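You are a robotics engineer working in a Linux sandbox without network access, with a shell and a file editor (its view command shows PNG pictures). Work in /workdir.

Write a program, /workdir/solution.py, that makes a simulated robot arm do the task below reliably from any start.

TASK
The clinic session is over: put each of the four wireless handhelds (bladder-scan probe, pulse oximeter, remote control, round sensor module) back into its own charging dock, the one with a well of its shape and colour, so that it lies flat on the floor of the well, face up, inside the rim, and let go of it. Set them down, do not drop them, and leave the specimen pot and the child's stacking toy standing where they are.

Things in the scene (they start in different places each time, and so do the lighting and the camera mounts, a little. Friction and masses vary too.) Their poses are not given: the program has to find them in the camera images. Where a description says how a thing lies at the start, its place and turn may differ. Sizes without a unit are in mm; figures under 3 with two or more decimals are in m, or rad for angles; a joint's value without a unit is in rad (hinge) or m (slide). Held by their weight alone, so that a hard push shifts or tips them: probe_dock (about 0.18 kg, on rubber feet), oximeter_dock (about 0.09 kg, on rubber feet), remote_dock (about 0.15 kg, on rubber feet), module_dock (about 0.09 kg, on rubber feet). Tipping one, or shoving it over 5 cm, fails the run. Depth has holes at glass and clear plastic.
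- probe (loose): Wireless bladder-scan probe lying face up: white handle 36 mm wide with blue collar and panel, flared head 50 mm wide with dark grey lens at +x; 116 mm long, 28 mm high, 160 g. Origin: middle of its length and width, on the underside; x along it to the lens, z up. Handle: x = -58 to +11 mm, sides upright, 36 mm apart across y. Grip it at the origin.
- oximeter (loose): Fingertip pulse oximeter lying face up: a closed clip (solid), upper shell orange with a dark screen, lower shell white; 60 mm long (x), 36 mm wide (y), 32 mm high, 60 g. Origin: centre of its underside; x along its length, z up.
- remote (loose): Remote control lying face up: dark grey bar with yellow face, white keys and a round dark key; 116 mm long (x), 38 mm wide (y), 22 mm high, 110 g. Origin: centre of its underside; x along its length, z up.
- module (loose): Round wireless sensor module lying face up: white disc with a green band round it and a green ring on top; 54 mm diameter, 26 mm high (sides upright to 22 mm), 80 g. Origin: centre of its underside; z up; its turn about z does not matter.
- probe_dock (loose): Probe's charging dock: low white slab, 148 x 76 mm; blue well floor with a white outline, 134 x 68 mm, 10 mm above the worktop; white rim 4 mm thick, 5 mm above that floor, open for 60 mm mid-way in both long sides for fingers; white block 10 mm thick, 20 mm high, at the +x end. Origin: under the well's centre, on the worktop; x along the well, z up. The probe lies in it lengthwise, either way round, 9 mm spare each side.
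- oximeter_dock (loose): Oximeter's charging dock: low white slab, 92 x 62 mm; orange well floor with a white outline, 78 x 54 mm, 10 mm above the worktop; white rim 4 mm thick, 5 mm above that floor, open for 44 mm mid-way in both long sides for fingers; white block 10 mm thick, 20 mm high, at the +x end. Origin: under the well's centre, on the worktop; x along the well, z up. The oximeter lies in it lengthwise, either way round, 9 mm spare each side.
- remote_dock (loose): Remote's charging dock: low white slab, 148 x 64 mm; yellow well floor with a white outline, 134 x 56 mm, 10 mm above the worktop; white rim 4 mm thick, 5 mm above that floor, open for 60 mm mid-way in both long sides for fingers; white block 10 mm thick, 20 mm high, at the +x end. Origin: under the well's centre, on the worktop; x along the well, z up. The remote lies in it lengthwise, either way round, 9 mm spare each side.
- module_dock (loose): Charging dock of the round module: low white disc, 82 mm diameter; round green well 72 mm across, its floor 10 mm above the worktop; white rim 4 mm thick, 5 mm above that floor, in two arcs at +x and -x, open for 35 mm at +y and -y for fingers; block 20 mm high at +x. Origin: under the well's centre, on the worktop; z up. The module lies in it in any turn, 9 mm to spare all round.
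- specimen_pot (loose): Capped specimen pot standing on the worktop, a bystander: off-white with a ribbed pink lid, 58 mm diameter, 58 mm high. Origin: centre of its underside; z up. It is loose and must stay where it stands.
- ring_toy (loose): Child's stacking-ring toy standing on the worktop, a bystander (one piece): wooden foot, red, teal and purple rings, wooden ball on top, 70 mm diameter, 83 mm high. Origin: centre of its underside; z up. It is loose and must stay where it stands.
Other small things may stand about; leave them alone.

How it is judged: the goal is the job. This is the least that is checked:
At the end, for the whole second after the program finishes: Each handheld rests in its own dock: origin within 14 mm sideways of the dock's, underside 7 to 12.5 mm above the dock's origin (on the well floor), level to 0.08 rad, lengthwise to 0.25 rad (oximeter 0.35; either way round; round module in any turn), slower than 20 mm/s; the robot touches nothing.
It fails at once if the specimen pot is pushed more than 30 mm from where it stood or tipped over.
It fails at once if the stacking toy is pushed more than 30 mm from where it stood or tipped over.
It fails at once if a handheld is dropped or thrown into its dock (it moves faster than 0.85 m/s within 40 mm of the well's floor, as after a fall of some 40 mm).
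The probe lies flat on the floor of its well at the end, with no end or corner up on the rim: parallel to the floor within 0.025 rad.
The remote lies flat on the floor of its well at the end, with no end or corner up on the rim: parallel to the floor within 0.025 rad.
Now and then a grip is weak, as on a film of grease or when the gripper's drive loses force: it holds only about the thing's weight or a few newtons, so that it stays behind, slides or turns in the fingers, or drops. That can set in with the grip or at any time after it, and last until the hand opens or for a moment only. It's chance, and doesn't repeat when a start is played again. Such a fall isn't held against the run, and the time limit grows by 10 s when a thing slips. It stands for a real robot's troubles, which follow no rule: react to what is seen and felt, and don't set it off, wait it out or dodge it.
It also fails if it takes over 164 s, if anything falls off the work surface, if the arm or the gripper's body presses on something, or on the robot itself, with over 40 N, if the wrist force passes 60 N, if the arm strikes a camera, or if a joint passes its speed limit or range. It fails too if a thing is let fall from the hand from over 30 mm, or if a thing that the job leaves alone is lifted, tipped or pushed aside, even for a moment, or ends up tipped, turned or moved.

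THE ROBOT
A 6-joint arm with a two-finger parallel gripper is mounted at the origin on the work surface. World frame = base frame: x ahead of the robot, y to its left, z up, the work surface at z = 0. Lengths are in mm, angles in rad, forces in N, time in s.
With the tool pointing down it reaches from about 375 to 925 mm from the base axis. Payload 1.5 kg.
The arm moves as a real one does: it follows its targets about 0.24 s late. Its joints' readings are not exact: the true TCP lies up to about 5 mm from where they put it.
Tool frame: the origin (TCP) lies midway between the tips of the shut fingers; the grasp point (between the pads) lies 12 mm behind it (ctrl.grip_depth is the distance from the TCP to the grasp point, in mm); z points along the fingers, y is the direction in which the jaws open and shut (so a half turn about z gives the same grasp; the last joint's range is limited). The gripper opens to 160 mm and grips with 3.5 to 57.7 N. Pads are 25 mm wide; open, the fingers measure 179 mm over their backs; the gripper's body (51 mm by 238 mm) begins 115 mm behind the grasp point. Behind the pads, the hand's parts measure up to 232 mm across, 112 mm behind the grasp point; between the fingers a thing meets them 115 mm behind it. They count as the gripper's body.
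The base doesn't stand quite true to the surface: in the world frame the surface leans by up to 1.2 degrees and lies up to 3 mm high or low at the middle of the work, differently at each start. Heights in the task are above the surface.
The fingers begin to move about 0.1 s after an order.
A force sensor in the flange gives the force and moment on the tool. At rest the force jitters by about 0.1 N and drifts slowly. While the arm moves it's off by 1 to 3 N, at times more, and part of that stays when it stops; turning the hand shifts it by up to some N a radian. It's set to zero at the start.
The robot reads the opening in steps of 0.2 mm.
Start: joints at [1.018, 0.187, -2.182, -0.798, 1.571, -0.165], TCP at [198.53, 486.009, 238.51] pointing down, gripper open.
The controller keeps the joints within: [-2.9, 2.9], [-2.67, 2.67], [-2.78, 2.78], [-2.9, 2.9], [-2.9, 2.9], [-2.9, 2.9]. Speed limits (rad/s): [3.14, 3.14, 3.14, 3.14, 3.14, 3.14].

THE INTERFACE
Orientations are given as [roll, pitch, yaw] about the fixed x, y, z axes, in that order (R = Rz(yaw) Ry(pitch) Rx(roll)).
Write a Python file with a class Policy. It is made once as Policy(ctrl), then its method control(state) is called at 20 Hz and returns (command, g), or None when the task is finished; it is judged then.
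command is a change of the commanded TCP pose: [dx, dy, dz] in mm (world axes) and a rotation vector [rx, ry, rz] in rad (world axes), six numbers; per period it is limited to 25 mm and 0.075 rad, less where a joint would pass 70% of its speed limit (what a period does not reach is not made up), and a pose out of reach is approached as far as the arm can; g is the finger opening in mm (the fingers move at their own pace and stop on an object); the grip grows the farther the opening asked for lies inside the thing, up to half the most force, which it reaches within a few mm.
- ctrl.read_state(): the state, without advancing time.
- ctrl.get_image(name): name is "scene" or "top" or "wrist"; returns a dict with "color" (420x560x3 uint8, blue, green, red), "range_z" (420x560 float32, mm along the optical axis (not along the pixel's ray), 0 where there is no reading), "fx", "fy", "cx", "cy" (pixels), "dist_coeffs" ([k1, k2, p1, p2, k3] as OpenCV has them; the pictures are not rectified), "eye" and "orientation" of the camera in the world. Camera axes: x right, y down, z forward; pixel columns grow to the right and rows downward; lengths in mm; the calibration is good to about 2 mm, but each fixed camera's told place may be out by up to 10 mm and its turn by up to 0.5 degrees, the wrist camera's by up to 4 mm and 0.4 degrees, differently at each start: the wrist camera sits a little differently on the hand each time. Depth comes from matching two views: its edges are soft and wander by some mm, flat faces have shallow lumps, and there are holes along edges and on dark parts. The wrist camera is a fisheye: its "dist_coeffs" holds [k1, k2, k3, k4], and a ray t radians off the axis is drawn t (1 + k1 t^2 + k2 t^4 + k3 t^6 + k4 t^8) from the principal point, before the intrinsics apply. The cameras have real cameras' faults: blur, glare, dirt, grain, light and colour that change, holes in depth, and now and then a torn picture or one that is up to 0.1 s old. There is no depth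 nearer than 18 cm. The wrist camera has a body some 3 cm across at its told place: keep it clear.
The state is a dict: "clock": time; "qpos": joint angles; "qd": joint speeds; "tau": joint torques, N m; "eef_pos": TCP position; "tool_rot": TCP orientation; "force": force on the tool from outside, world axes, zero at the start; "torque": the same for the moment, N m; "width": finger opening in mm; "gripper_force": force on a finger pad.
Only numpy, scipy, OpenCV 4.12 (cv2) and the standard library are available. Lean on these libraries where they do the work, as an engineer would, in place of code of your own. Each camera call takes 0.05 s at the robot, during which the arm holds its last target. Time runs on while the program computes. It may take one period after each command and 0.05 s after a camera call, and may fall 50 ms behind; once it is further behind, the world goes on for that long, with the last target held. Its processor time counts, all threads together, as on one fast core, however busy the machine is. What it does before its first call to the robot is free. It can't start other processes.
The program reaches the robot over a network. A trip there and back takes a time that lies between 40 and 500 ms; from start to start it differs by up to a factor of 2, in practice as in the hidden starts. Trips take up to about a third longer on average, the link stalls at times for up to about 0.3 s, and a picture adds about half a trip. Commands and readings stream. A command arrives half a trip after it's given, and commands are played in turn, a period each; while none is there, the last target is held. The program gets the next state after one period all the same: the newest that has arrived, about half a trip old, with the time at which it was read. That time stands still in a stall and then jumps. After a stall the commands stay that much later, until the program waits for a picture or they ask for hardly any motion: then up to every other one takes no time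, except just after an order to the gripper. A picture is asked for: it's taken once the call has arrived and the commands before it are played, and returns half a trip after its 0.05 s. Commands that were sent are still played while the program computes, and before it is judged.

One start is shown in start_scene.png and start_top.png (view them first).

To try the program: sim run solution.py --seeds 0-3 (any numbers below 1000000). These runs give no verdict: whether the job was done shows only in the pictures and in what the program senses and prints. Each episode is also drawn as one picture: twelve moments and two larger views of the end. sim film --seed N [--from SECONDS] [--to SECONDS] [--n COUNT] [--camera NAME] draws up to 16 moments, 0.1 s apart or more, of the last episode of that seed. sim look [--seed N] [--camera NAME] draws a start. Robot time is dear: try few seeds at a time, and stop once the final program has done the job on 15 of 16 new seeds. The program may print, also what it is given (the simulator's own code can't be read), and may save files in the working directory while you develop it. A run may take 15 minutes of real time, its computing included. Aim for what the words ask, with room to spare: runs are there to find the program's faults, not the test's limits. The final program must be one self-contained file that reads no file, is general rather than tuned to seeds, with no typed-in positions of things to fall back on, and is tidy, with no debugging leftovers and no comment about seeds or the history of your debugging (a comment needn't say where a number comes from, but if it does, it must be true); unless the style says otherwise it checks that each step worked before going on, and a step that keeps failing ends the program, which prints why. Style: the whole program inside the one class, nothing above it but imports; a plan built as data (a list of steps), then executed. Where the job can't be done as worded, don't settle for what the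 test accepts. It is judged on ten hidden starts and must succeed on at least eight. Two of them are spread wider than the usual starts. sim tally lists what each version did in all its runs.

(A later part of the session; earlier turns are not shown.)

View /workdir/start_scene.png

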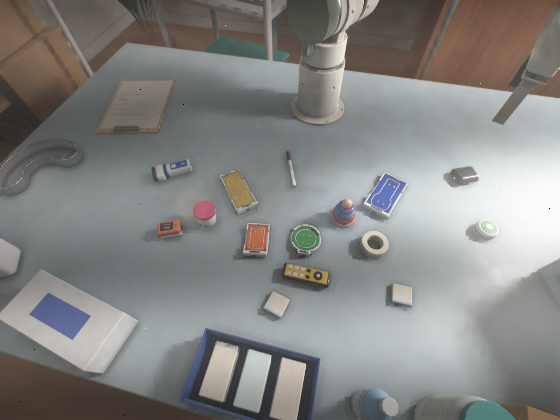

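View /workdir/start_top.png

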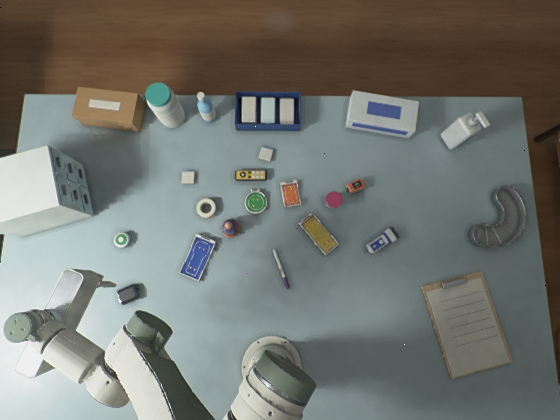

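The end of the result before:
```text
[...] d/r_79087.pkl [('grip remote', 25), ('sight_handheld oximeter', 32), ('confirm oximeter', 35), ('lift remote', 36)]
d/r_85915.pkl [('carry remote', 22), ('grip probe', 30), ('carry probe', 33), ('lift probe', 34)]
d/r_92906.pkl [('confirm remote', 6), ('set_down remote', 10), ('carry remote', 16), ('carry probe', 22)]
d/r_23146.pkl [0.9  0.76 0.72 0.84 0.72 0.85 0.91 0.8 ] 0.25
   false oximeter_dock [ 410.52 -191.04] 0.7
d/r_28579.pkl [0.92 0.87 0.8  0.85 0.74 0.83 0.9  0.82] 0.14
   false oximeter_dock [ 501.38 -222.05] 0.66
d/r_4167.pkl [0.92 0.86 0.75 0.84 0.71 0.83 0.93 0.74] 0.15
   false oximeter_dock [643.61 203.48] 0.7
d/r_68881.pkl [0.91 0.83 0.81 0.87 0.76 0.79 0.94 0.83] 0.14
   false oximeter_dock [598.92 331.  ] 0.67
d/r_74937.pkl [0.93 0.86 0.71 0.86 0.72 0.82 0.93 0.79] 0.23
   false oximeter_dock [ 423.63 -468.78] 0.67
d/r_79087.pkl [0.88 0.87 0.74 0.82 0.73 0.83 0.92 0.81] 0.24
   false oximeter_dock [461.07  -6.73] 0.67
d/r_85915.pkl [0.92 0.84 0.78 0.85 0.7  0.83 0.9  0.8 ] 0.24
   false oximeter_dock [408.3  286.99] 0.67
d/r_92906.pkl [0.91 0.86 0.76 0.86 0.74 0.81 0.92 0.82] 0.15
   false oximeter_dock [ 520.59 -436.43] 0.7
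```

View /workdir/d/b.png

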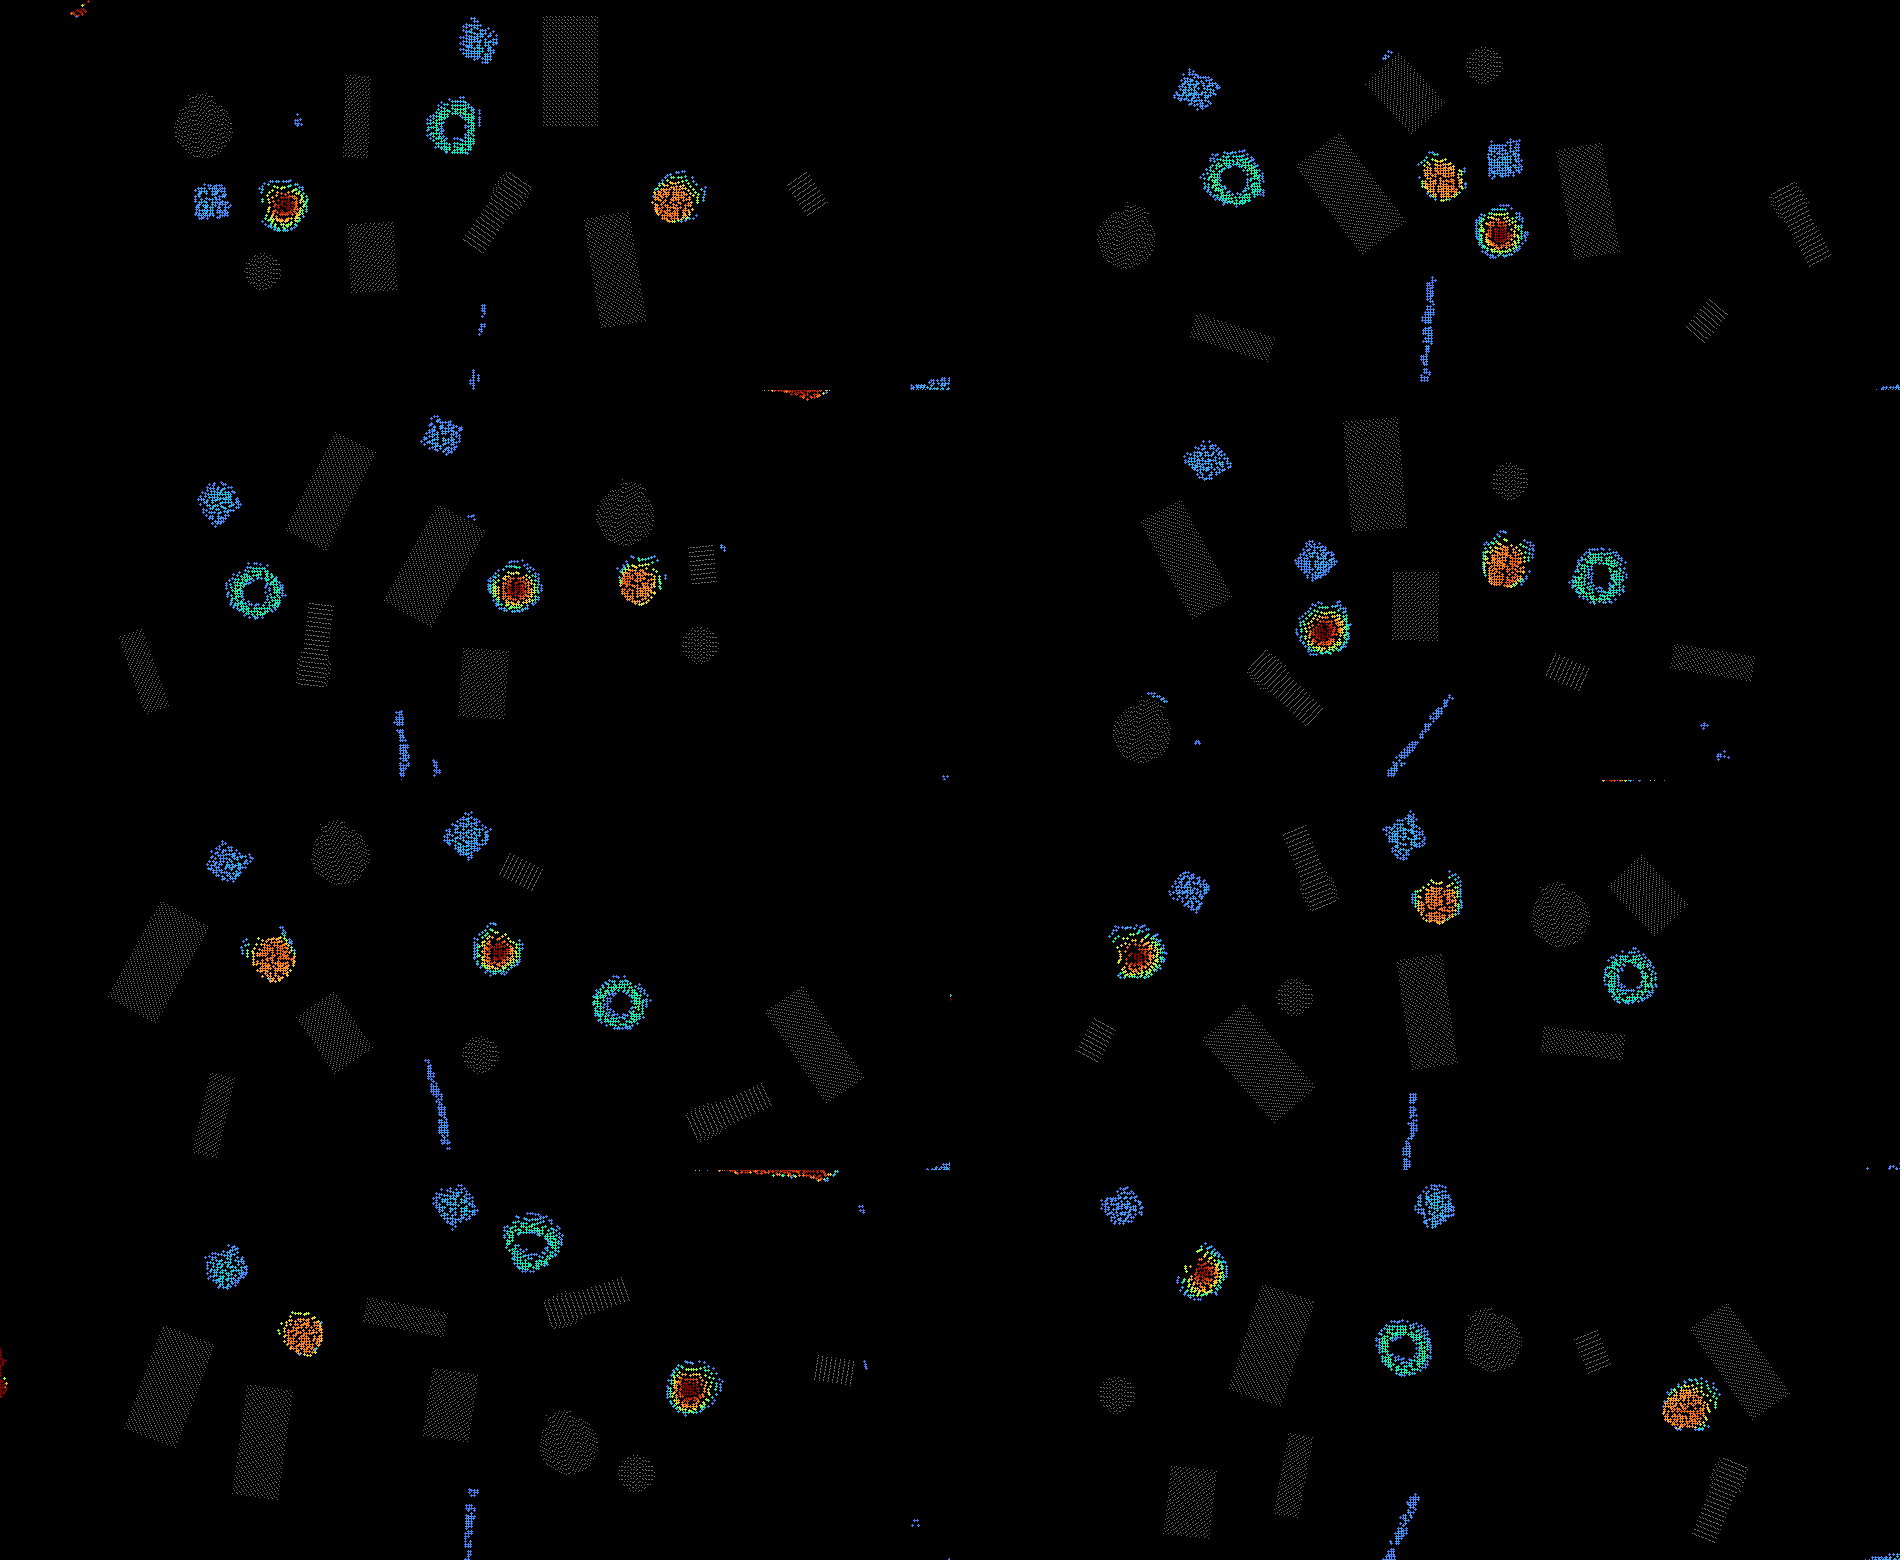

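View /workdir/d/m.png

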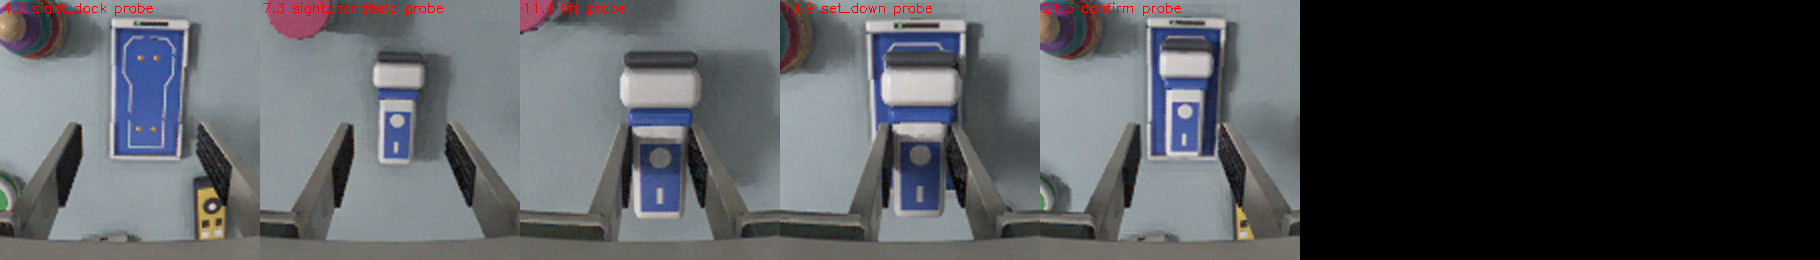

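```bash
cd /workdir; python3 - <<'E'
exec(open('ed.py').read())
rep("strength, found = np.linalg.norm(tint, axis=2), {}","strength, matches = np.linalg.norm(tint, axis=2), []")
rep('''            best = self.FAIR_MATCH
            for label in np.argsort(-areas)[:4]:
                if areas[label] < 10 or best > 0.85:
''','''            for label in np.argsort(-areas)[:4]:
                if areas[label] < 10:
''')
rep('''                if score > best:
                    best, found[name] = score, pose
        return found
''','''                if score > self.FAIR_MATCH:
                    matches.append((score, name, pose))
                if score > 0.85:
                    break
        return self.best_matches(matches, names)

    def best_matches(self, matches, names):
        """The best pose for each name, such that no two docks claim the same spot."""
        known = {name: pose for name, pose in self.places.items() if name not in names}
        found = {}
        for _, name, pose in sorted(matches, key=lambda match: -match[0]):
            taken = name.endswith("_dock") and any(
                other.endswith("_dock") and self.distance(pose, place) < 55
                for other, place in (known | found).items())
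            if name not in found and not taken:
                found[name] = pose
        return found
''')
rep("self.opening = width + 18","self.opening = width + 13")
rep("> width + 10, 2.0","> width + 8, 2.0")
save()
E
python3 t8.py; awk 'length>100{print FILENAME": "FNR}' solution.py; sed -n 1,470p solution.py
```

```bash
cd /workdir; sed -n '470,$p' solution.py
```

```text
d/r_23146.pkl [0.91 0.9  0.85 0.84 0.8  0.76 0.72 0.72] 0.23
d/r_28579.pkl [0.92 0.9  0.87 0.85 0.83 0.82 0.8  0.74] 0.22
d/r_4167.pkl [0.93 0.92 0.86 0.84 0.83 0.75 0.74 0.71] 0.22
d/r_68881.pkl [0.94 0.91 0.87 0.83 0.83 0.81 0.79 0.76] 0.2
d/r_74937.pkl [0.93 0.93 0.86 0.86 0.82 0.79 0.72 0.71] 0.21
d/r_79087.pkl [0.92 0.88 0.87 0.83 0.82 0.81 0.74 0.73] 0.22
d/r_85915.pkl [0.92 0.9  0.85 0.84 0.83 0.8  0.78 0.7 ] 0.23
d/r_92906.pkl [0.92 0.91 0.86 0.86 0.82 0.81 0.76 0.74] 0.22
solution.py: 533
from types import SimpleNamespace

import cv2
import numpy as np
from scipy import ndimage
from scipy.optimize import least_squares
from scipy.spatial import KDTree
from scipy.spatial.transform import Rotation, Slerp


class Policy:
    """Puts four handhelds into their charging docks.

    The fixed cameras give rough places and a map of what stands about. The wrist
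    camera then measures the dock, the handheld and the handheld in the fingers by
    fitting painted models of their faces, so that its mounting error cancels.
    Steps are generators that yield one command a period. Units: mm, rad, N, s.
    """

    class StepFailed(Exception):
        """A step did not have the result that it should have."""

    PERIOD = 0.05
    TRIES = 5               # failures of one step that end the program
    TRAVEL_HEIGHT = 115.0   # fingertips above the worktop with an empty hand
    TIP_HEIGHT = 6.0        # fingertips above the underside of a gripped thing
    WELL_FLOOR = 10.0
    REACH = (415.0, 730.0)  # ring about the base in which a thing is carried
    GOOD_MATCH = 0.8        # correlation of a model with a picture that ends a search
    FAIR_MATCH = 0.62       # the least correlation that is believed

    # size: length, width, height; grip: width between the pads; holds: places along it
    # to grip (the probe's keep the pads off its collar); gap: in the rim of its dock
    HANDHELDS = {
        "probe": dict(size=(116, 50, 28), grip=36, holds=(-5, -15, -25), colour="blue", gap=60),
        "oximeter": dict(size=(60, 36, 32), grip=36, holds=(0, -12, 12), colour="orange", gap=44),
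        "remote": dict(size=(116, 38, 22), grip=38, holds=(0, -20, 20), colour="yellow", gap=60),
        "module": dict(size=(54, 54, 26), grip=54, holds=(0,), colour="green", gap=35),
    }
    BGR = dict(table=(150, 150, 138), white=(198, 197, 194), grey=(120, 120, 120),
               dark=(55, 52, 50), blue=(165, 80, 52), orange=(55, 105, 185),
               yellow=(62, 165, 182), green=(70, 135, 65), gold=(70, 145, 185),
               red=(60, 55, 175), cyan=(185, 175, 70))

    def __init__(self, ctrl):
        self.ctrl = ctrl
        self.models = {}
        for name in self.HANDHELDS:
            self.models[name] = self.build_model(name, self.handheld_patches(name))
            self.models[name + "_dock"] = self.build_model(name, self.dock_patches(name))
        self.rays = {}          # per camera: the ray of each pixel
        self.plane = None       # the worktop as last measured
        self.clutter = None     # x, y, height of everything but handhelds and docks
        self.places = {}        # poses of handhelds and docks
        self.rough = set()      # things placed by the top camera alone
        self.strayed = set()    # things that are not where self.places has them
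        self.handled = set()    # handhelds that may no longer lie flat on the worktop
        self.fallen = set()     # handhelds that may lie on or against something
        self.docked = set()     # handhelds seen to lie in their docks
        self.dock_hand = {}     # hand pose from which each dock was measured
        self.held = None        # pose of the gripped thing in the tool frame
        self.mounts = []        # readings of the wrist camera's pose in the tool frame
        self.state = self.goal = None
        self.opening = 80.0
        self.commands = self.execute(self.build_plan())

    def control(self, state):
        self.state = state
        command = next(self.commands, None)
        return None if command is None else (command, float(self.opening))

    # -------------------------------------------------------------------- plan

    def build_plan(self):
        """Steps as (action, handheld, action to go back to if this one fails)."""
        plan = [(self.survey, None, self.survey)]
        for name in self.HANDHELDS:
            plan += [(self.sight_dock, name, self.sight_dock),
                     (self.sight_handheld, name, self.sight_handheld),
                     (self.grip, name, self.sight_handheld),
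                     (self.lift, name, self.sight_handheld),
                     (self.carry, name, self.sight_handheld),
                     (self.set_down, name, self.sight_handheld),
                     (self.confirm, name, self.sight_handheld)]
        return plan + [(self.confirm, name, self.sight_handheld) for name in self.HANDHELDS]

    def execute(self, plan):
        """Runs the plan; steps for a handheld known to be in its dock are passed over."""
        failures, index = [0] * len(plan), 0
        while index < len(plan):
            action, name, fallback = plan[index]
            try:
                if name not in self.docked:
                    yield from action(name)
                index += 1
            except self.StepFailed as reason:
                print(f"{self.state['clock']:.1f} s: {action.__name__} {name or ''}: {reason}")
                failures[index] += 1
                yield from self.rise()
                if failures[index] >= self.TRIES:
                    print(f"Giving up: that step has failed {self.TRIES} times.")
                    return
                index = [step[:2] for step in plan].index((fallback, name))
        print("All four handhelds lie in their docks.")

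    # ------------------------------------------------------------------- steps

    def survey(self, _):
        """Finds every handheld and dock roughly, and maps what else stands about."""
        self.goal = self.goal if self.goal is not None else self.hand()
        view = self.make_view("top", self.ctrl.get_image("top"))
        self.plane = self.fit_worktop(view, np.array([450.0, 0.0]), 450)
        if self.plane is None:
            raise self.StepFailed("the top camera does not show the worktop")
        self.clutter = self.map_clutter(view)
        self.places = self.spot(view, self.plane, self.models)
        self.rough = set(self.places)
        yield from self.seek(set(self.models) - self.rough)
        for name in self.places:
            self.unmap(name)

    def sight_dock(self, name):
        """Measures the dock with the hand turned as it will be to set the handheld down."""
        dock = name + "_dock"
        if dock in self.strayed:
            yield from self.look_for(dock)
        for _ in range(3):
            hand = min(self.hand_poses(self.places[dock], (0, np.pi)),
                       key=lambda pose: abs(self.wrist_turn(pose)) + 0.3 * self.turn_to(pose))
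            if name in self.dock_hand and self.angle(hand, self.dock_hand[name]) < 0.2:
                return
            yield from self.travel(hand)
            yield from self.sight(dock)
            self.dock_hand[name] = hand

    def sight_handheld(self, name):
        """Measures the handheld from above, looking for it first if it has strayed."""
        if name in self.strayed:
            yield from self.look_for(name)
            if self.distance(self.places[name], self.places[name + "_dock"]) < 130:
                yield from self.travel(self.dock_hand[name])
                self.resight_dock((yield from self.look()), name)
        grasp, self.opening = self.choose_grasp(name)
        yield from self.travel(grasp)
        yield from self.sight(name)

    def grip(self, name):
        """Lowers the open fingers about the handheld and shuts them on it."""
        spec = self.HANDHELDS[name]
        grasp, self.opening = self.choose_grasp(name)
        if (np.linalg.inv(self.places[name]) @ grasp)[2, 3] > spec["size"][2] - 6:
            raise self.StepFailed("no room for the fingers beside it")
        if not 376 < np.hypot(*grasp[:2, 3]) < 920:
            raise self.StepFailed("it lies out of reach")
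        if self.distance(grasp, self.goal) + 50 * self.turn_to(grasp) > 12:
            yield from self.travel(grasp)
        fallen, pressed = name in self.fallen, self.press_sensor(8)
        yield from self.move(self.raised(grasp, 28 if fallen else 45), speed=220)
        yield from self.move(grasp, speed=16 if fallen else 90, stop=pressed)
        yield from self.settle(stop=pressed)
        if pressed():
            tips = self.apply(self.hand(), np.outer((1, -1), (0, self.opening / 2 + 4, 0)))
            tips[:, 2] = self.heights(tips, self.plane)
            self.clutter = np.vstack([self.clutter, tips])
            raise self.StepFailed("the fingers met something")
        self.held = self.squared(np.linalg.inv(self.hand()) @ self.places[name])
        self.opening = spec["grip"] - 12
        self.handled.add(name)
        yield from self.wait_until(
            lambda: self.state["gripper_force"] > 15 or not self.holding(name), 1.8)
        yield from self.pause(0.15)
        width, force = self.state["width"], self.state["gripper_force"]
        if abs(width - spec["grip"]) > 6 or force < 10:
            yield from self.let_go(name)
            raise self.StepFailed(f"bad grip: {width:.1f} mm, {force:.0f} N")

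    def lift(self, name):
        """Lifts the handheld a little; puts it back unless it comes along squarely."""
        start, gripped = self.goal, self.held
        yield from self.move(self.raised(start, 30), speed=100)
        seen = yield from self.sight_in_hand(name)
        if not self.holding(name):
            self.fallen.add(name)
            raise self.StepFailed("it stayed behind or slipped out")
        sunk = self.hang(name, self.held) - self.hang(name, gripped)
        if not seen or sunk > 8 or self.state["gripper_force"] < 10:
            yield from self.feel_down(name, self.raised(start, max(sunk, 0) if seen else 0))
            yield from self.let_go(name)
            raise self.StepFailed("the grip is weak or it slid in the fingers")

    def carry(self, name):
        """Takes the handheld over its dock, low and round what stands in the way."""
        route = self.choose_route(name, self.seated_hand(name))
        yield from self.move(route[0], speed=150)
        yield from self.follow(route, speed=190, stop=lambda: not self.holding(name))
        self.check_held(name)

    def set_down(self, name):
        """Lowers the handheld until the floor of the well is felt, and lets go."""
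        seen = yield from self.sight_in_hand(name)
        self.check_held(name)
        seat = self.seated_hand(name)
        if seen:
            yield from self.move(self.raised(seat, 10), speed=110)
            yield from self.settle()
            self.check_held(name)
        touched = yield from self.feel_down(name, seat)
        self.check_held(name)
        self.places[name] = self.places[name + "_dock"] @ self.pose((0, 0, self.WELL_FLOOR))
        yield from self.let_go(name)
        if not touched:
            print(f"{self.state['clock']:.1f} s: the floor of the {name}'s well was not felt")

    def confirm(self, name):
        """Checks from above that the handheld lies on the floor of its well."""
        yield from self.travel(self.dock_hand[name])
        view = yield from self.sight(name)
        self.resight_dock(view, name)
        fault = self.seating_fault(name)
        if fault:
            self.fallen.add(name)
            raise self.StepFailed(fault)
        self.docked.add(name)

    # ----------------------------------------------------------------- looking

    def look(self):
        """Lets the arm come to rest and returns the wrist camera's view."""
        yield from self.pause(0.45)
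        image = self.ctrl.get_image("wrist")
        self.state = self.ctrl.read_state()
        view = self.make_view("wrist", image)
        self.mounts.append(np.linalg.inv(self.hand()) @ view.pose)
        if np.linalg.norm(self.hand()[:3, 3] - self.goal[:3, 3]) > 2.5:
            self.goal = self.hand()
        return view

    def sight(self, name):
        """Measures a thing below the hand, from further viewpoints if glare or dirt on the
        lens spoils the match. Returns the view used."""
        post, before, tries = self.goal, self.places[name], []
        for aside in ((0, 0, 0), (-20, 50, 0), (-20, -50, 0)):
            if tries:
                yield from self.move(post @ self.pose(aside), speed=250)
            view = yield from self.look()
            plane = self.fit_worktop(view, before[:3, 3], 190)
            plane = self.plane if plane is None else plane
            tries.append(self.locate(view, plane, name) + (view, plane))
            if tries[-1][0] > self.GOOD_MATCH:
                break
        score, pose, view, plane = max(tries, key=lambda found: found[0])
        if score < self.FAIR_MATCH:
            self.strayed.add(name)
            raise self.StepFailed(f"the wrist camera does not find the {name}")
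        self.places[name], self.plane = pose, plane
        if name in self.rough:
            shift = pose[:3, 3] - before[:3, 3]
            self.clutter[:, :2] += shift[:2]
            self.rough.remove(name)
            for other in self.rough:
                self.places[other][:3, 3] += shift
        if name not in self.handled:
            self.unmap(name)
        return view

    def locate(self, view, plane, name):
        """(correlation, pose) of a thing near where it is believed to be."""
        model, before = self.models[name], self.places[name]
        guess = self.on_worktop(plane, before[:3, 3], 0.0)
        if name in self.handled:
            guess[2, 3] = max(guess[2, 3], before[2, 3])
        pose = self.search(view, model, guess, 36, self.turns(name))[1]
        score, pose = self.refine(view, model, pose, "xyZ")
        if name == "module_dock":
            turned = [pose @ self.spin(turn) for turn in np.arange(0, 2 * np.pi, 0.1)]
            pose = max(turned, key=lambda turn: self.match(view, model, turn))
            return self.refine(view, model, pose, "xyZ")
        if name in self.handled:
            return self.refine_resting(view, model, pose, plane)
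        return score, pose

    def refine_resting(self, view, model, guess, plane):
        """Fits a handheld as lying level, unless it clearly looks tilted."""
        loose_score, loose = self.refine(view, model, guess, "xyzXYZ")
        level = self.on_worktop(plane, loose[:3, 3], self.yaw(loose))
        lean = self.tilt(np.linalg.inv(level) @ loose)
        has_depth = len(self.face_depths(view, model, loose)) > 0.4 * model.flat.sum()
        height = (loose if has_depth else guess)[2, 3] - level[2, 3]
        if height > 3:
            level = self.raised(level, height)
        score, pose = self.refine(view, model, level, "xyZ")
        if lean > 0.1 and (loose_score > score + 0.04 or has_depth and lean > 0.13):
            return loose_score, loose
        return score, pose

    def resight_dock(self, view, name):
        """Checks by what its handheld leaves in sight whether a dock has been shifted."""
        dock = name + "_dock"
        model, pose = self.models[dock], self.places[dock]
        local = self.apply(np.linalg.inv(self.places[name]) @ pose, model.points)
        clear = ~self.within(local, name, 3)
        part = SimpleNamespace(**vars(model))
        part.points, part.values = model.points[clear], model.values[clear]
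        part.flat, part.inside = np.zeros(clear.sum(), bool), model.inside.copy()
        part.inside[model.inside > 0] = clear
        is_round = name == "module"
        guess = self.search(view, part, pose, 20, [0.0] if is_round else np.arange(-4, 5) * 0.08)[1]
        score, fitted = self.refine(view, part, guess, "xy" if is_round else "xyZ")
        if score > max(self.FAIR_MATCH, self.match(view, part, pose) + 0.12):
            self.places[dock] = fitted

    def sight_in_hand(self, name):
        """Measures how the thing sits in the fingers; False if its face is not found."""
        for _ in range(2):
            view = yield from self.look()
            if not self.holding(name):
                return False
            hand = view.pose @ np.linalg.inv(np.median(self.mounts, axis=0))
            score, pose = self.locate_in_hand(view, hand, name)
            if score > self.FAIR_MATCH:
                self.held = np.linalg.inv(hand) @ pose
                return True
        return False

    def locate_in_hand(self, view, hand, name):
        """(correlation, pose) of a held thing: as it was gripped, unless it has clearly
        sunk or swung about the pads."""
        model, expected = self.models[name], hand @ self.held
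        flat, loose = ("xy", "xyzY") if name == "module" else ("xyZ", "xyzYZ")
        if name in self.fallen:     # picked up askew, it may stay rolled between the pads
            loose += "X"
        best = self.refine(view, model, self.search(view, model, expected, 10, [0.0])[1], flat)
        score, pose = self.refine(view, model, best[1], loose)
        change = np.linalg.inv(best[1]) @ pose
        if score > best[0] + 0.01 and (abs(change[2, 3]) > 4 or self.tilt(change) > 0.1):
            best = score, pose
        pads = hand @ self.pose((0, 0, -self.ctrl.grip_depth))
        for pitch in (0.3, -0.3, 0.65, -0.65, 1.0, -1.0):
            if best[0] > self.GOOD_MATCH:
                break
            swing = pads @ self.pose(rotation=Rotation.from_euler("y", pitch)) @ np.linalg.inv(pads)
            guess = self.search(view, model, swing @ expected, 20, [0.0])[1]
            score, pose = self.refine(view, model, guess, loose)
            between_pads = abs((np.linalg.inv(hand) @ pose)[1, 3]) < 12
            if between_pads and score > best[0] + 0.06:
                best = score, pose
        return best

    def look_for(self, name):
        """Finds a strayed thing: from above where it was last known, or else from afar."""
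        above = self.goal.copy()
        above[:2, 3] = self.places[name][:2, 3]
        self.opening = 120
        yield from self.travel(above, 170)
        view = yield from self.look()
        found = self.spot(view, self.plane, [name])
        self.places.update(found)
        yield from self.seek({name} - set(found))
        self.strayed.remove(name)
        self.rough.discard(name)

    def seek(self, missing):
        """Tries one camera and viewpoint after another until nothing is missing."""
        for camera, bearing in (("scene", None), ("top", None), ("wrist", 0.6), ("wrist", 0.0),
                                ("wrist", -0.6), ("top", -1.2), ("scene", None)):
            if not missing:
                return
            if bearing is not None:
                post = self.spin(bearing) @ self.pose((430, 0, 0))
                yield from self.travel(self.hand_poses(post, [0])[0], 200)
                view = yield from self.look()
            if camera != "wrist":
                view = self.make_view(camera, self.ctrl.get_image(camera))
            plane = self.fit_worktop(view, np.array([450.0, 0.0]), 450)
            found = {} if plane is None else self.spot(view, plane, missing)
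            self.places.update(found)
            missing = missing - set(found)
        if missing:
            raise self.StepFailed(f"no camera sees the {', '.join(missing)} lying face up")

    def seating_fault(self, name):
        """What is wrong with how a handheld lies in its dock, or None."""
        lie = np.linalg.inv(self.places[name + "_dock"]) @ self.places[name]
        length, width, _ = self.HANDHELDS[name]["size"]
        if name == "module":
            off = np.linalg.norm(lie[:2, 3])
        else:
            corners = self.apply(lie, np.c_[self.box(0, 0, length, width), np.zeros(4)])
            off = (np.abs(corners[:, :2]) - (length / 2, width / 2)).max()
        if off > 7:
            return f"it lies {off:.0f} mm off the middle of the well"
        if abs(lie[2, 3] - self.WELL_FLOOR) > 3.5 or self.tilt(lie) > 0.1:
            return "it does not lie flat on the floor of the well"
        return None

    # ---------------------------------------------------------------- handling

    def holding(self, name):
        return self.state["width"] > self.HANDHELDS[name]["grip"] - 10

    def squared(self, held):
        """A pose in the tool frame as the flat pads leave it: only its pitch is free."""
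        pitch = Rotation.from_euler("y", np.arctan2(held[0, 2], held[2, 2]))
        return self.pose(held[:3, 3], pitch) @ self.spin(0 if held[1, 1] > 0 else np.pi)

    def hang(self, name, held):
        """How far a held thing reaches below the fingertips."""
        return self.apply(held, self.models[name].points * (1, 1, 0))[:, 2].max()

    def check_held(self, name):
        """Fails the step if the thing has fallen, and notes what it may have disturbed."""
        if self.holding(name):
            return
        self.places[name] = self.on_worktop(self.plane, self.state["eef_pos"], 0.0)
        self.strayed.add(name)
        self.fallen.add(name)
        self.docked -= {other for other in self.docked
                        if self.distance(self.places[other], self.places[name]) < 150}
        raise self.StepFailed("it slipped out of the fingers")

    def press_sensor(self, limit):
        """A test of whether the hand is pushed up harder than it is now, by over a limit."""
        unloaded = self.state["force"][2]
        return lambda: self.state["force"][2] - unloaded > limit

    def feel_down(self, name, target):
        """Creeps down to a pose, and on a little, until the load is borne; says if it is."""
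        pressed = self.press_sensor(3)

        def stop():
            return pressed() or not self.holding(name)

        yield from self.move(self.raised(target, 1), speed=11, stop=stop)
        yield from self.move(self.raised(target, -6), speed=3, stop=stop)
        yield from self.wait_until(stop, 0.7)
        touched = pressed()
        if touched:
            yield self.command(self.raised(self.goal, self.state["eef_pos"][2] - self.goal[2, 3]))
            yield from self.pause(0.2)
        return touched

    def let_go(self, name):
        width = max(self.HANDHELDS[name]["grip"], self.state["width"])
        self.opening = width + 13
        yield from self.wait_until(lambda: self.state["width"] > width + 8, 2.0)

    def seated_hand(self, name):
        """The hand pose that lays the held thing on the middle of its well's floor.

        The hand leans to make up for a thing that hangs askew, as far as is safe."""
        seat = self.places[name + "_dock"] @ self.pose((0, 0, self.WELL_FLOOR))
        left = max(0.0, np.pi - self.tilt(self.held) - 0.5)
        axis = np.cross(-self.held[2, :3], (0, 0, 1))
        lie = self.pose((0, 0, self.HANDHELDS[name]["size"][0] / 2 * np.sin(left)),
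                        Rotation.from_rotvec(axis * left / (np.linalg.norm(axis) + 1e-9)))
        hands = [seat @ self.spin(turn) @ lie @ np.linalg.inv(self.held) for turn in (0, np.pi)]
        return min(hands, key=lambda hand: self.angle(hand, self.dock_hand[name]))

    def hand_poses(self, place, turns):
        """Hand poses, pointing down at the worktop, with the TCP at a thing's origin."""
        down = self.pose(rotation=Rotation.from_euler("x", np.pi))
        poses = [self.on_worktop(self.plane, place[:3, 3], self.yaw(place) + turn) @ down
                 for turn in turns]
        for pose in poses:
            pose[2, 3] = place[2, 3]
        return poses

    def obstacles(self, name):
        """x, y, z of the tops of everything near the work but this handheld."""
        points = self.clutter.copy()
```

```text
        points = self.clutter.copy()
        points[:, 2] += points[:, :2] @ self.plane[:2] + self.plane[2]
        return np.vstack([points] + [self.apply(pose, self.models[other].points[::3])
                                     for other, pose in self.places.items() if other != name])

    def lowest_tips(self, points, hand, opening, margin):
        """How low the fingertips of an upright hand may go among obstacle points."""
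        x, y = np.abs((points[:, :2] - hand[:2, 3]) @ hand[:2, :2]).T
        past_fingers = np.maximum(y - (opening / 2 + 9.5 + margin), 0)
        room = np.where((x < 12.5 + margin) & (y > opening / 2 - margin),
                        np.minimum(4 * past_fingers, 120), 120)
        under = (x < 26 + margin) & (y < 119 + margin)
        return (points[under, 2] - room[under]).max(initial=-np.inf)

    def choose_grasp(self, name):
        """The (hand pose, opening) that best keeps the fingers clear of other things."""
        place, spec = self.places[name], self.HANDHELDS[name]
        points = self.obstacles(name)
        points = points[np.linalg.norm(points[:, :2] - place[:2, 3], axis=1) < 150]
        turns = (0, np.pi)
        if name == "module":
            turns = self.yaw(self.goal) - self.yaw(place) + np.arange(24) * np.pi / 12
        options = []
        for slide in spec["holds"]:
            for hand in self.hand_poses(place @ self.pose((slide, 0, 0)), turns):
                tips = hand[2, 3] + self.TIP_HEIGHT
                for spare in (28, 16):
                    opening = spec["grip"] + spare
                    needed, wished = (max(0, self.lowest_tips(points, hand, opening, margin)
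                                          + 2 - tips) for margin in (2, 10))
                    twist, roll = abs(self.wrist_turn(hand)), abs(hand[:3, 1] @ place[:3, 2])
                    cost = (2 * needed + 0.3 * min(wished, 20) + 0.3 * abs(slide)
                            + (28 - spare) / 6 + 0.5 * twist + 0.5 * self.turn_to(hand)
                            + 40 * roll + 100 * (twist > 2.2))
                    options.append((cost, self.raised(hand, self.TIP_HEIGHT + needed), opening))
        return min(options, key=lambda option: option[0])[1:]

    def choose_route(self, name, end):
        """Hand poses to above the end pose, on the bow that keeps the load lowest."""
        points, spec = self.obstacles(name), self.HANDHELDS[name]
        hang = self.hang(name, self.held)
        load = (spec["size"][0] / 2 + abs(self.held[0, 3]) + 16, spec["grip"] / 2 + 28)
        options = []
        for bow in range(-240, 241, 40):
            route = self.bowed_route(self.goal, end, bow)
            along = np.r_[0, np.cumsum(np.linalg.norm(np.diff(route[:, :2, 3], axis=0), axis=1))]
            ground = route[:, :2, 3] @ self.plane[:2] + self.plane[2]
            floor = ground + 8
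            for i, hand in enumerate(route):
                near = points[np.abs(points[:, :2] - hand[:2, 3]).max(1) < 150]
                below = (np.abs((near[:, :2] - hand[:2, 3]) @ hand[:2, :2]) < load).all(1)
                floor[i] = max(near[below, 2].max(initial=floor[i]),
                               self.lowest_tips(near, hand, spec["grip"], 16) - hang)
            ramps = np.maximum(np.abs(along[:, None] - along) - 25, 0) * 0.7
            route[:, 2, 3] = (floor - ramps).max(1) + 22 + hang
            cost = (np.trapezoid(route[:, 2, 3] - ground + 60 * (floor > ground + 8), along)
                    + 100 * (floor - ground).max())
            options.append((cost, route))
        return min(options, key=lambda option: option[0])[1]

    def map_clutter(self, view):
        """x, y, height of whatever rises from the worktop: the highest point of each cell."""
        height = np.nan_to_num(self.heights(view.cloud, self.plane))
        smooth, radius = ndimage.median_filter(height, 3), np.linalg.norm(view.cloud[..., :2], axis=2)
        points = np.dstack([view.cloud[..., :2], smooth])[
            (smooth > 5.5) & (smooth < 190) & (np.abs(height - smooth) < 6)
            & (radius > 230) & (radius < 950)]
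        points = points[np.argsort(-points[:, 2])]
        return points[np.unique(np.round(points[:, :2] / 4), axis=0, return_index=True)[1]]

    def unmap(self, name):
        """Takes a handheld or dock out of the clutter map: its model stands in for it.

        Lone points go too: they are depth noise."""
        local = self.apply(np.linalg.inv(self.places[name]), self.clutter * (1, 1, 0))
        own = self.within(local, name.removesuffix("_dock"), 9 if name in self.HANDHELDS else 24)
        low = self.clutter[:, 2] < self.models[name].points[:, 2].max() + 12
        rest = self.clutter[~(own & low)]
        neighbours = KDTree(rest[:, :2]).query_ball_point(rest[:, :2], 10, return_length=True)
        self.clutter = rest[neighbours > 3]

    def within(self, local, name, margin):
        """Which points, in a handheld's frame, lie within a margin of its outline."""
        half = np.array(self.HANDHELDS[name]["size"][:2]) / 2 + margin
        if name == "module":
            return np.linalg.norm(local[:, :2], axis=1) < half[0]
        return (np.abs(local[:, :2]) < half).all(1)

    # ------------------------------------------------------------------ motion

    def hand(self):
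        return self.pose(self.state["eef_pos"], Rotation.from_euler("xyz", self.state["tool_rot"]))

    def command(self, pose):
        """The command that takes the target to a pose."""
        turn = Rotation.from_matrix(pose[:3, :3] @ self.goal[:3, :3].T).as_rotvec()
        shift, self.goal = pose[:3, 3] - self.goal[:3, 3], pose
        return np.r_[shift, turn]

    def pause(self, seconds):
        for _ in range(round(seconds / self.PERIOD)):
            yield np.zeros(6)

    def wait_until(self, condition, seconds):
        for _ in range(round(seconds / self.PERIOD)):
            if condition():
                return True
            yield np.zeros(6)
        return bool(condition())

    def settle(self, stop=lambda: False):
        """Waits for the arm to arrive, and notes by how much it missed sideways."""
        def arrived():
            return (abs(self.state["eef_pos"][2] - self.goal[2, 3]) < 1.2
                    and np.abs(self.state["qd"]).max() < 0.03)

        yield from self.wait_until(lambda: arrived() or stop(), 1.4)
        if arrived():
            self.goal = self.goal.copy()
            self.goal[:2, 3] = self.state["eef_pos"][:2]

    def follow(self, route, speed, stop=None):
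        """Streams a route of poses with a smooth start and end, unless told to stop."""
        route = np.array(route)
        places, turns = route[:, :3, 3], Rotation.from_matrix(route[:, :3, :3])
        times = np.maximum(np.linalg.norm(np.diff(places, axis=0), axis=1) / speed,
                           (turns[1:] * turns[:-1].inv()).magnitude() / 1.0)
        times = np.r_[0, np.cumsum(times + 1e-6)]
        if times[-1] < 0.002:
            return
        ramp = np.hanning(11 if times[-1] > 0.3 else 7)
        pace = np.convolve(np.ones(int(np.ceil(times[-1] / self.PERIOD))), ramp[1:-1])
        turn_at = Slerp(times, turns)
        for time in np.minimum(np.cumsum(pace) / pace.sum() * times[-1], times[-1]):
            if stop and stop():
                return
            place = [np.interp(time, times, axis) for axis in places.T]
            yield self.command(self.pose(place, turn_at(time)))

    def move(self, pose, speed, stop=None):
        yield from self.follow([self.goal, pose], speed, stop)

    def rise(self, height=TRAVEL_HEIGHT):
        """Takes the hand straight up, clear of everything on the worktop."""
        if self.plane is not None:
            below = height - self.heights(self.goal[:3, 3], self.plane)
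            if below > 10:
                yield from self.move(self.raised(self.goal, below), speed=250)

    def travel(self, hand, height=TRAVEL_HEIGHT):
        """Takes the empty hand to a height above a hand pose."""
        yield from self.rise()
        end = self.raised(hand, height - self.heights(hand[:3, 3], self.plane))
        yield from self.follow(self.bowed_route(self.goal, end, 0), speed=400)

    def bowed_route(self, start, end, bow):
        """Poses round the base from start to end, bowed outwards, the wrist not wound up."""
        ends = np.array([(np.hypot(*pose[:2, 3]), np.arctan2(pose[1, 3], pose[0, 3]),
                          pose[2, 3], self.wrist_turn(pose)) for pose in (start, end)])
        share = np.linspace(0, 1, 41)
        radius, bearing, z, twist = (ends[0] + share[:, None] * (ends[1] - ends[0])).T
        radius = np.clip(radius + bow * np.sin(np.pi * share),
                         np.minimum(radius, self.REACH[0]), np.maximum(radius, self.REACH[1]))
        yaws = Rotation.from_euler("z", (bearing + twist)[:, None])
        leans = yaws[[0, -1]].inv() * Rotation.from_matrix([start[:3, :3], end[:3, :3]])
        route = np.tile(np.eye(4), (len(share), 1, 1))
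        route[:, :3, :3] = (yaws * Slerp([0, 1], leans)(share)).as_matrix()
        route[:, :3, 3] = np.c_[radius * np.cos(bearing), radius * np.sin(bearing), z]
        return route

    def wrist_turn(self, hand):
        """The hand's turn from the line to the base: roughly what the last joint takes up."""
        turn = self.yaw(hand) - np.arctan2(hand[1, 3], hand[0, 3])
        return (turn + np.pi) % (2 * np.pi) - np.pi

    def turn_to(self, hand):
        return abs(self.wrist_turn(hand) - self.wrist_turn(self.goal))

    # ------------------------------------------------------------------ models

    @staticmethod
    def box(x, y, length, width):
        return np.array([(1, 1), (-1, 1), (-1, -1), (1, -1)]) * (length / 2, width / 2) + (x, y)

    @staticmethod
    def arc(x, y, radius, start=0.0, stop=2 * np.pi):
        turn = np.linspace(start, stop, 48)
        return np.c_[x + radius * np.cos(turn), y + radius * np.sin(turn)]

    def handheld_patches(self, name):
        """A handheld from above: (outline, height, colour), painted in this order."""
        box, arc = self.box, self.arc
        if name == "probe":
            return [(box(-23, 0, 68, 34), 28, "white"), (box(-26, 0, 50, 25), 28, "blue"),
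                    (arc(-10.5, 0, 7.3), 28, "white"), (box(-38, 0, 12, 4), 28, "white"),
                    (box(16.5, 0, 11, 38), 25, "blue"), (box(34.5, 0, 25, 46), 23, "white"),
                    (box(52, 0, 10, 42), 19, "dark")]
        if name == "oximeter":
            return [(box(0, 0, 57, 34), 32, "orange"), (box(-4.5, 0, 33, 24), 32, "dark"),
                    (arc(20, 0, 4.5), 32, "grey"), (box(-5, 4.5, 20, 3.5), 32, "red"),
                    (box(-5, -4.5, 14, 3.5), 32, "cyan")]
        if name == "remote":
            keys = [(box(x, y, size, size), 22, colour) for y in (-8, 8) for x, size, colour in
                    ((3.5, 8, "dark"), (-11.5, 9.5, "white"), (-26.5, 9.5, "white"),
                     (-41.5, 9.5, "white"))]
            return [(box(0, 0, 113, 36), 22, "dark"), (box(0, 0, 104, 31), 22, "yellow"),
                    (arc(28, 0, 11), 22, "dark"), (arc(28, 0, 4), 22, "white")] + keys
        return [(arc(0, 0, 25.5), 26, "white"), (arc(0, 0, 19.6), 26, "green"),
                (arc(0, 0, 9), 26, "white")]

    def dock_patches(self, name):
        """A dock from above, in the same form; a fourth entry makes a patch a line."""
        box, arc, spec = self.box, self.arc, self.HANDHELDS[name]
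        length, width, _ = spec["size"]
        floor, end, side = self.WELL_FLOOR, length / 2 + 9, width / 2 + 9
        if name == "module":
            span = np.arccos(spec["gap"] / 2 / end)
            patches = [(arc(0, 0, end + 4), floor, "white"),
                       (arc(0, 0, end), floor, spec["colour"]),
                       (arc(0, 0, length / 2), floor, "white", 1.4)]
            patches += [(arc(0, 0, end + 2, mid - span, mid + span), floor + 5, "white", 4)
                        for mid in (0, np.pi)]
            patches += [(arc(x, y, 2.5), floor, "gold") for x, y in box(0, 0, 24, 16)]
            return patches + [(box(end + 6, 0, 10, 34), 20, "white"),
                              (box(end + 6, 0, 4, 24), 20, "dark")]
        half = [(length / 2, width / 2), (-length / 2, width / 2)]
        if name == "probe":
            half = [(58, 17), (47, 25), (24, 25), (11, 18), (-58, 18)]
        outline = np.array(half + [(x, -y) for x, y in half[::-1]] + half[:1])
        patches = [(box(0, 0, 2 * end + 8, 2 * side + 8), floor + 5, "white"),
                   (box(0, 0, spec["gap"], 2 * side + 8), floor, "white"),
                   (box(0, 0, 2 * end, 2 * side), floor, spec["colour"]),
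                   (outline, floor, "white", 1.4),
                   (box(end + 5, 0, 10, 2 * side + 8), 20, "white"),
                   (box(end + 5, 0, 4, 29), 20, "dark")]
        return patches + [(arc(x, y, 2.5), floor, "gold")
                          for x, y in box(0, 0, 1.12 * end, 16)]

    def build_model(self, name, patches):
        """Paints the patches and samples them every 2 mm, blurred as a camera sees them."""
        fine, step = 4, 2
        half = step * np.ceil(np.abs(np.vstack([p[0] for p in patches])).max(0) / step + 1)
        shape = tuple((2 * half[::-1] * fine + 1).astype(int))
        paint = np.full(shape + (3,), self.BGR["table"], np.float32)
        height = np.zeros(shape, np.float32)
        for outline, z, colour, *line in patches:
            pixels = [np.round((outline + half) * fine).astype(np.int32)]
            for canvas, value in ((paint, self.BGR[colour]), (height, z)):
                if line:
                    cv2.polylines(canvas, pixels, False, value, int(line[0] * fine))
                else:
                    cv2.fillPoly(canvas, pixels, value)
        every = np.s_[::fine * step, ::fine * step]
        looks = self.features(cv2.GaussianBlur(paint, None, 1.3 * fine)[every])
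        z = height[every]
        inside = ndimage.minimum_filter(height, 2 * fine + 1)[every] > 0
        face = float(np.median(z[inside]))
        flat = ndimage.binary_erosion(np.abs(z - face) < 1.5, iterations=3)
        rows, cols = np.indices(z.shape)
        points = np.dstack([cols * step - half[0], rows * step - half[1], z])
        tint = self.features(np.float32(self.BGR[self.HANDHELDS[name]["colour"]]))[1:]
        return SimpleNamespace(
            looks=looks, inside=inside.astype(np.uint8), half=half, step=step, face=face,
            points=points[inside], values=looks[inside], flat=flat[inside],
            tint=tint - self.features(np.float32(self.BGR["table"]))[1:])

    # ------------------------------------------------------------------ vision

    @staticmethod
    def features(bgr):
        """Brightness and two colour contrasts, as logarithms: light only shifts them."""
        mix = np.float32([(0.15, 0, 1), (0.15, -1, -0.5), (0.15, 1, -0.5)])
        return np.log(bgr.astype(np.float32) + 20) @ mix

    @staticmethod
    def normalised(values):
        values = values - values.mean(0)
        return values / (np.sqrt((values ** 2).sum(1).mean()) + 1e-6)

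    def make_view(self, camera, image):
        """A picture with its camera model and the world point behind each pixel."""
        matrix = np.array([(image["fx"], 0, image["cx"]), (0, image["fy"], image["cy"]),
                           (0, 0, 1)])
        lens, depth = np.asarray(image["dist_coeffs"], float), image["range_z"]
        if camera not in self.rays:
            undistort = cv2.fisheye.undistortPoints if camera == "wrist" else cv2.undistortPoints
            pixels = np.indices(depth.shape, float)[::-1].reshape(2, -1).T.reshape(-1, 1, 2)
            rays = undistort(np.ascontiguousarray(pixels), matrix, lens)
            self.rays[camera] = np.dstack([rays.reshape(depth.shape + (2,)),
                                           np.ones(depth.shape)]).astype(np.float32)
        pose = self.pose(image["eye"], Rotation.from_euler("xyz", image["orientation"]))
        cloud = self.apply(pose.astype(np.float32), self.rays[camera] * depth[..., None])
        cloud[depth <= 0] = np.nan
        return SimpleNamespace(camera=camera, matrix=matrix, lens=lens, pose=pose, cloud=cloud,
                               looks=self.features(cv2.GaussianBlur(image["color"], None, 0.5)))

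    def project(self, view, points):
        """Pixels (column, row) at which world points are drawn."""
        local = self.apply(np.linalg.inv(view.pose), points.reshape(-1, 3))
        if view.camera == "wrist":
            rays = local[None, :, :2] / np.maximum(local[None, :, 2:], 1.0)
            pixels = cv2.fisheye.distortPoints(rays, view.matrix, view.lens)
        else:
            pixels = cv2.projectPoints(local, np.zeros(3), np.zeros(3), view.matrix, view.lens)[0]
        return pixels.reshape(points.shape[:-1] + (2,))

    def fit_worktop(self, view, centre, radius):
        """The plane z = a x + b y + c of the worktop about a place, or None."""
        points = view.cloud[::2, ::2].reshape(-1, 3).astype(float)
        points = points[(np.linalg.norm(points[:, :2] - centre[:2], axis=1) < radius)
                        & (np.abs(points[:, 2]) < 45)]
        if len(points) < 200:
            return None
        terms = np.c_[points[:, :2], np.ones(len(points))]
        error = points[:, 2] - np.median(points[:, 2])
        for band in (12, 6, 4, 2.5, 2.5):
            near = np.abs(error) < band
            plane = np.linalg.lstsq(terms[near], points[near, 2], rcond=None)[0]
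            error = points[:, 2] - terms @ plane
        return plane

    @staticmethod
    def heights(points, plane):
        return points[..., 2] - points[..., :2] @ plane[:2] - plane[2]

    def search(self, view, model, guess, radius, turns):
        """Best (correlation, pose) of a model slid and turned in the plane of a guess."""
        spare = model.step * np.ceil(radius / model.step)
        reach = model.step * np.ceil((np.hypot(*model.half) + spare) / model.step)
        ticks = np.arange(-reach, reach + 1, model.step)
        x, y = np.meshgrid(ticks, ticks)
        grid = self.apply(guess, np.dstack([x, y, np.full_like(x, model.face)]))
        flat = cv2.remap(view.looks, self.project(view, grid).astype(np.float32), None,
                         cv2.INTER_LINEAR, borderMode=cv2.BORDER_REPLICATE)
        half = (model.half + spare) / model.step
        best = (-1.0, guess)
        for turn in turns:
            spin = Rotation.from_euler("z", turn)
            axes = spin.as_matrix()[:2, :2]
            window = cv2.warpAffine(flat, np.c_[axes, reach / model.step - axes @ half],
                                    tuple((2 * half + 1).astype(int)),
                                    flags=cv2.INTER_LINEAR | cv2.WARP_INVERSE_MAP)
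            scores = cv2.matchTemplate(window, model.looks, cv2.TM_CCOEFF_NORMED,
                                       mask=model.inside)
            _, score, _, at = cv2.minMaxLoc(np.nan_to_num(scores, posinf=0, neginf=0))
            if score > best[0]:
                shift = np.r_[np.array(at) * model.step - spare, 0]
                best = (score, guess @ self.pose(spin.apply(shift), spin))
        return best

    def sample(self, view, model, pose):
        """The picture's features where a model's points are drawn."""
        at = self.project(view, self.apply(pose, model.points)).T[::-1]
        return self.normalised(np.stack(
            [ndimage.map_coordinates(view.looks[..., channel], at, float, 1, "nearest")
             for channel in range(3)], axis=1))

    def face_depths(self, view, model, pose):
        """The points that depth gives where the flat middle of a model's face is drawn."""
        pixels = self.project(view, self.apply(pose, model.points))[model.flat]
        cols, rows = np.clip(np.round(pixels), 0, np.array(view.cloud.shape[1::-1]) - 1).T
        sensed = view.cloud[rows.astype(int), cols.astype(int)]
        return sensed[np.isfinite(sensed[:, 0])]

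    def match(self, view, model, pose):
        return float((self.sample(view, model, pose) * self.normalised(model.values)).sum(1).mean())

    def refine(self, view, model, guess, free):
        """(correlation, pose) after fitting colour and depth over the freedoms named in
        free: x, y, z shift along the model's axes; X, Y, Z turn about them."""
        index = ["xyzXYZ".index(letter) for letter in free]
        pivot, wanted = self.pose((0, 0, model.face)), self.normalised(model.values)
        sensed = self.face_depths(view, model, guess)

        def pose_of(values):
            change = np.zeros(6)
            change[index] = values
            step = self.pose(change[:3], Rotation.from_rotvec(change[3:] / 40))
            return guess @ pivot @ step @ np.linalg.inv(pivot)

        def errors(values):
            pose = pose_of(values)
            above = self.apply(np.linalg.inv(pose), sensed)[:, 2] - model.face
            return np.r_[(self.sample(view, model, pose) - wanted).ravel(), np.arcsinh(above / 8)]

        result = least_squares(errors, np.zeros(len(index)), loss="soft_l1", f_scale=0.3,
                               x_scale=3.0, ftol=1e-3, max_nfev=15)
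        pose = pose_of(result.x)
        return self.match(view, model, pose), pose

    def spot(self, view, plane, names):
        """Rough poses of those of the named things that a view shows, by name.

        Patches of the right colour and height are tried against each model."""
        height = self.heights(view.cloud, plane)
        radius = np.linalg.norm(view.cloud[..., :2], axis=2)
        about = (radius > 250) & (radius < 900) & (view.cloud[..., 0] > -100)
        tint = view.looks[..., 1:] - np.median(view.looks[about & (np.abs(height) < 4)], 0)[1:]
        strength, matches = np.linalg.norm(tint, axis=2), []
        for name in names:
            model = self.models[name]
            full = np.linalg.norm(model.tint)
            along = tint @ model.tint / full
            above = height - model.face
            coloured = ((along > 0.25 * full) & (along > 0.85 * strength) & about
                        & (above > -9) & (above < (32 if name in self.handled else 6)))
            labels, count = ndimage.label(cv2.dilate(coloured.astype(np.uint8), np.ones((5, 5))))
            areas = np.bincount(labels[coloured], minlength=count + 1)
            for label in np.argsort(-areas)[:4]:
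                if areas[label] < 10:
                    break
                blob = coloured & (labels == label)
                guess = self.on_worktop(plane, view.cloud[blob].mean(0), 0.0)
                if name in self.handled:
                    guess[2, 3] += max(0.0, np.median(above[blob]))
                score, pose = self.search(view, model, guess, 24, self.turns(name))
                if score > 0.45:
                    score, pose = self.refine(view, model, pose, "xyZ")
                if score > self.FAIR_MATCH:
                    matches.append((score, name, pose))
                if score > 0.85:
                    break
        return self.best_matches(matches, names)

    def best_matches(self, matches, names):
        """The best pose for each name, such that no two docks claim the same spot."""
        known = {name: pose for name, pose in self.places.items() if name not in names}
        found = {}
        for _, name, pose in sorted(matches, key=lambda match: -match[0]):
            taken = name.endswith("_dock") and any(
                other.endswith("_dock") and self.distance(pose, place) < 55
                for other, place in (known | found).items())
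            if name not in found and not taken:
                found[name] = pose
        return found

    @staticmethod
    def turns(name):
        count = 1 if name.startswith("module") else 24
        return np.arange(count) * 2 * np.pi / count

    # ---------------------------------------------------------------- geometry

    @staticmethod
    def pose(position=(0, 0, 0), rotation=None):
        pose = np.eye(4)
        pose[:3, 3] = position
        if rotation is not None:
            pose[:3, :3] = rotation.as_matrix()
        return pose

    def spin(self, turn):
        return self.pose(rotation=Rotation.from_euler("z", turn))

    def raised(self, pose, height):
        return self.pose((0, 0, height)) @ pose

    @staticmethod
    def distance(one, other):
        return np.linalg.norm(one[:2, 3] - other[:2, 3])

    @staticmethod
    def tilt(pose):
        return np.arccos(np.clip(pose[2, 2], -1, 1))

    @staticmethod
    def angle(one, other):
        return Rotation.from_matrix(one[:3, :3].T @ other[:3, :3]).magnitude()

    @staticmethod
    def apply(pose, points):
        return points @ pose[:3, :3].T + pose[:3, 3]

    @staticmethod
    def yaw(pose):
        return np.arctan2(pose[1, 0], pose[0, 0])

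    def on_worktop(self, plane, place, yaw):
        """The pose of a thing that lies flat on the worktop."""
        lean = Rotation.from_rotvec((plane[1], -plane[0], 0))
        return self.pose((place[0], place[1], place[:2] @ plane[:2] + plane[2]),
                         lean * Rotation.from_euler("z", yaw))
```

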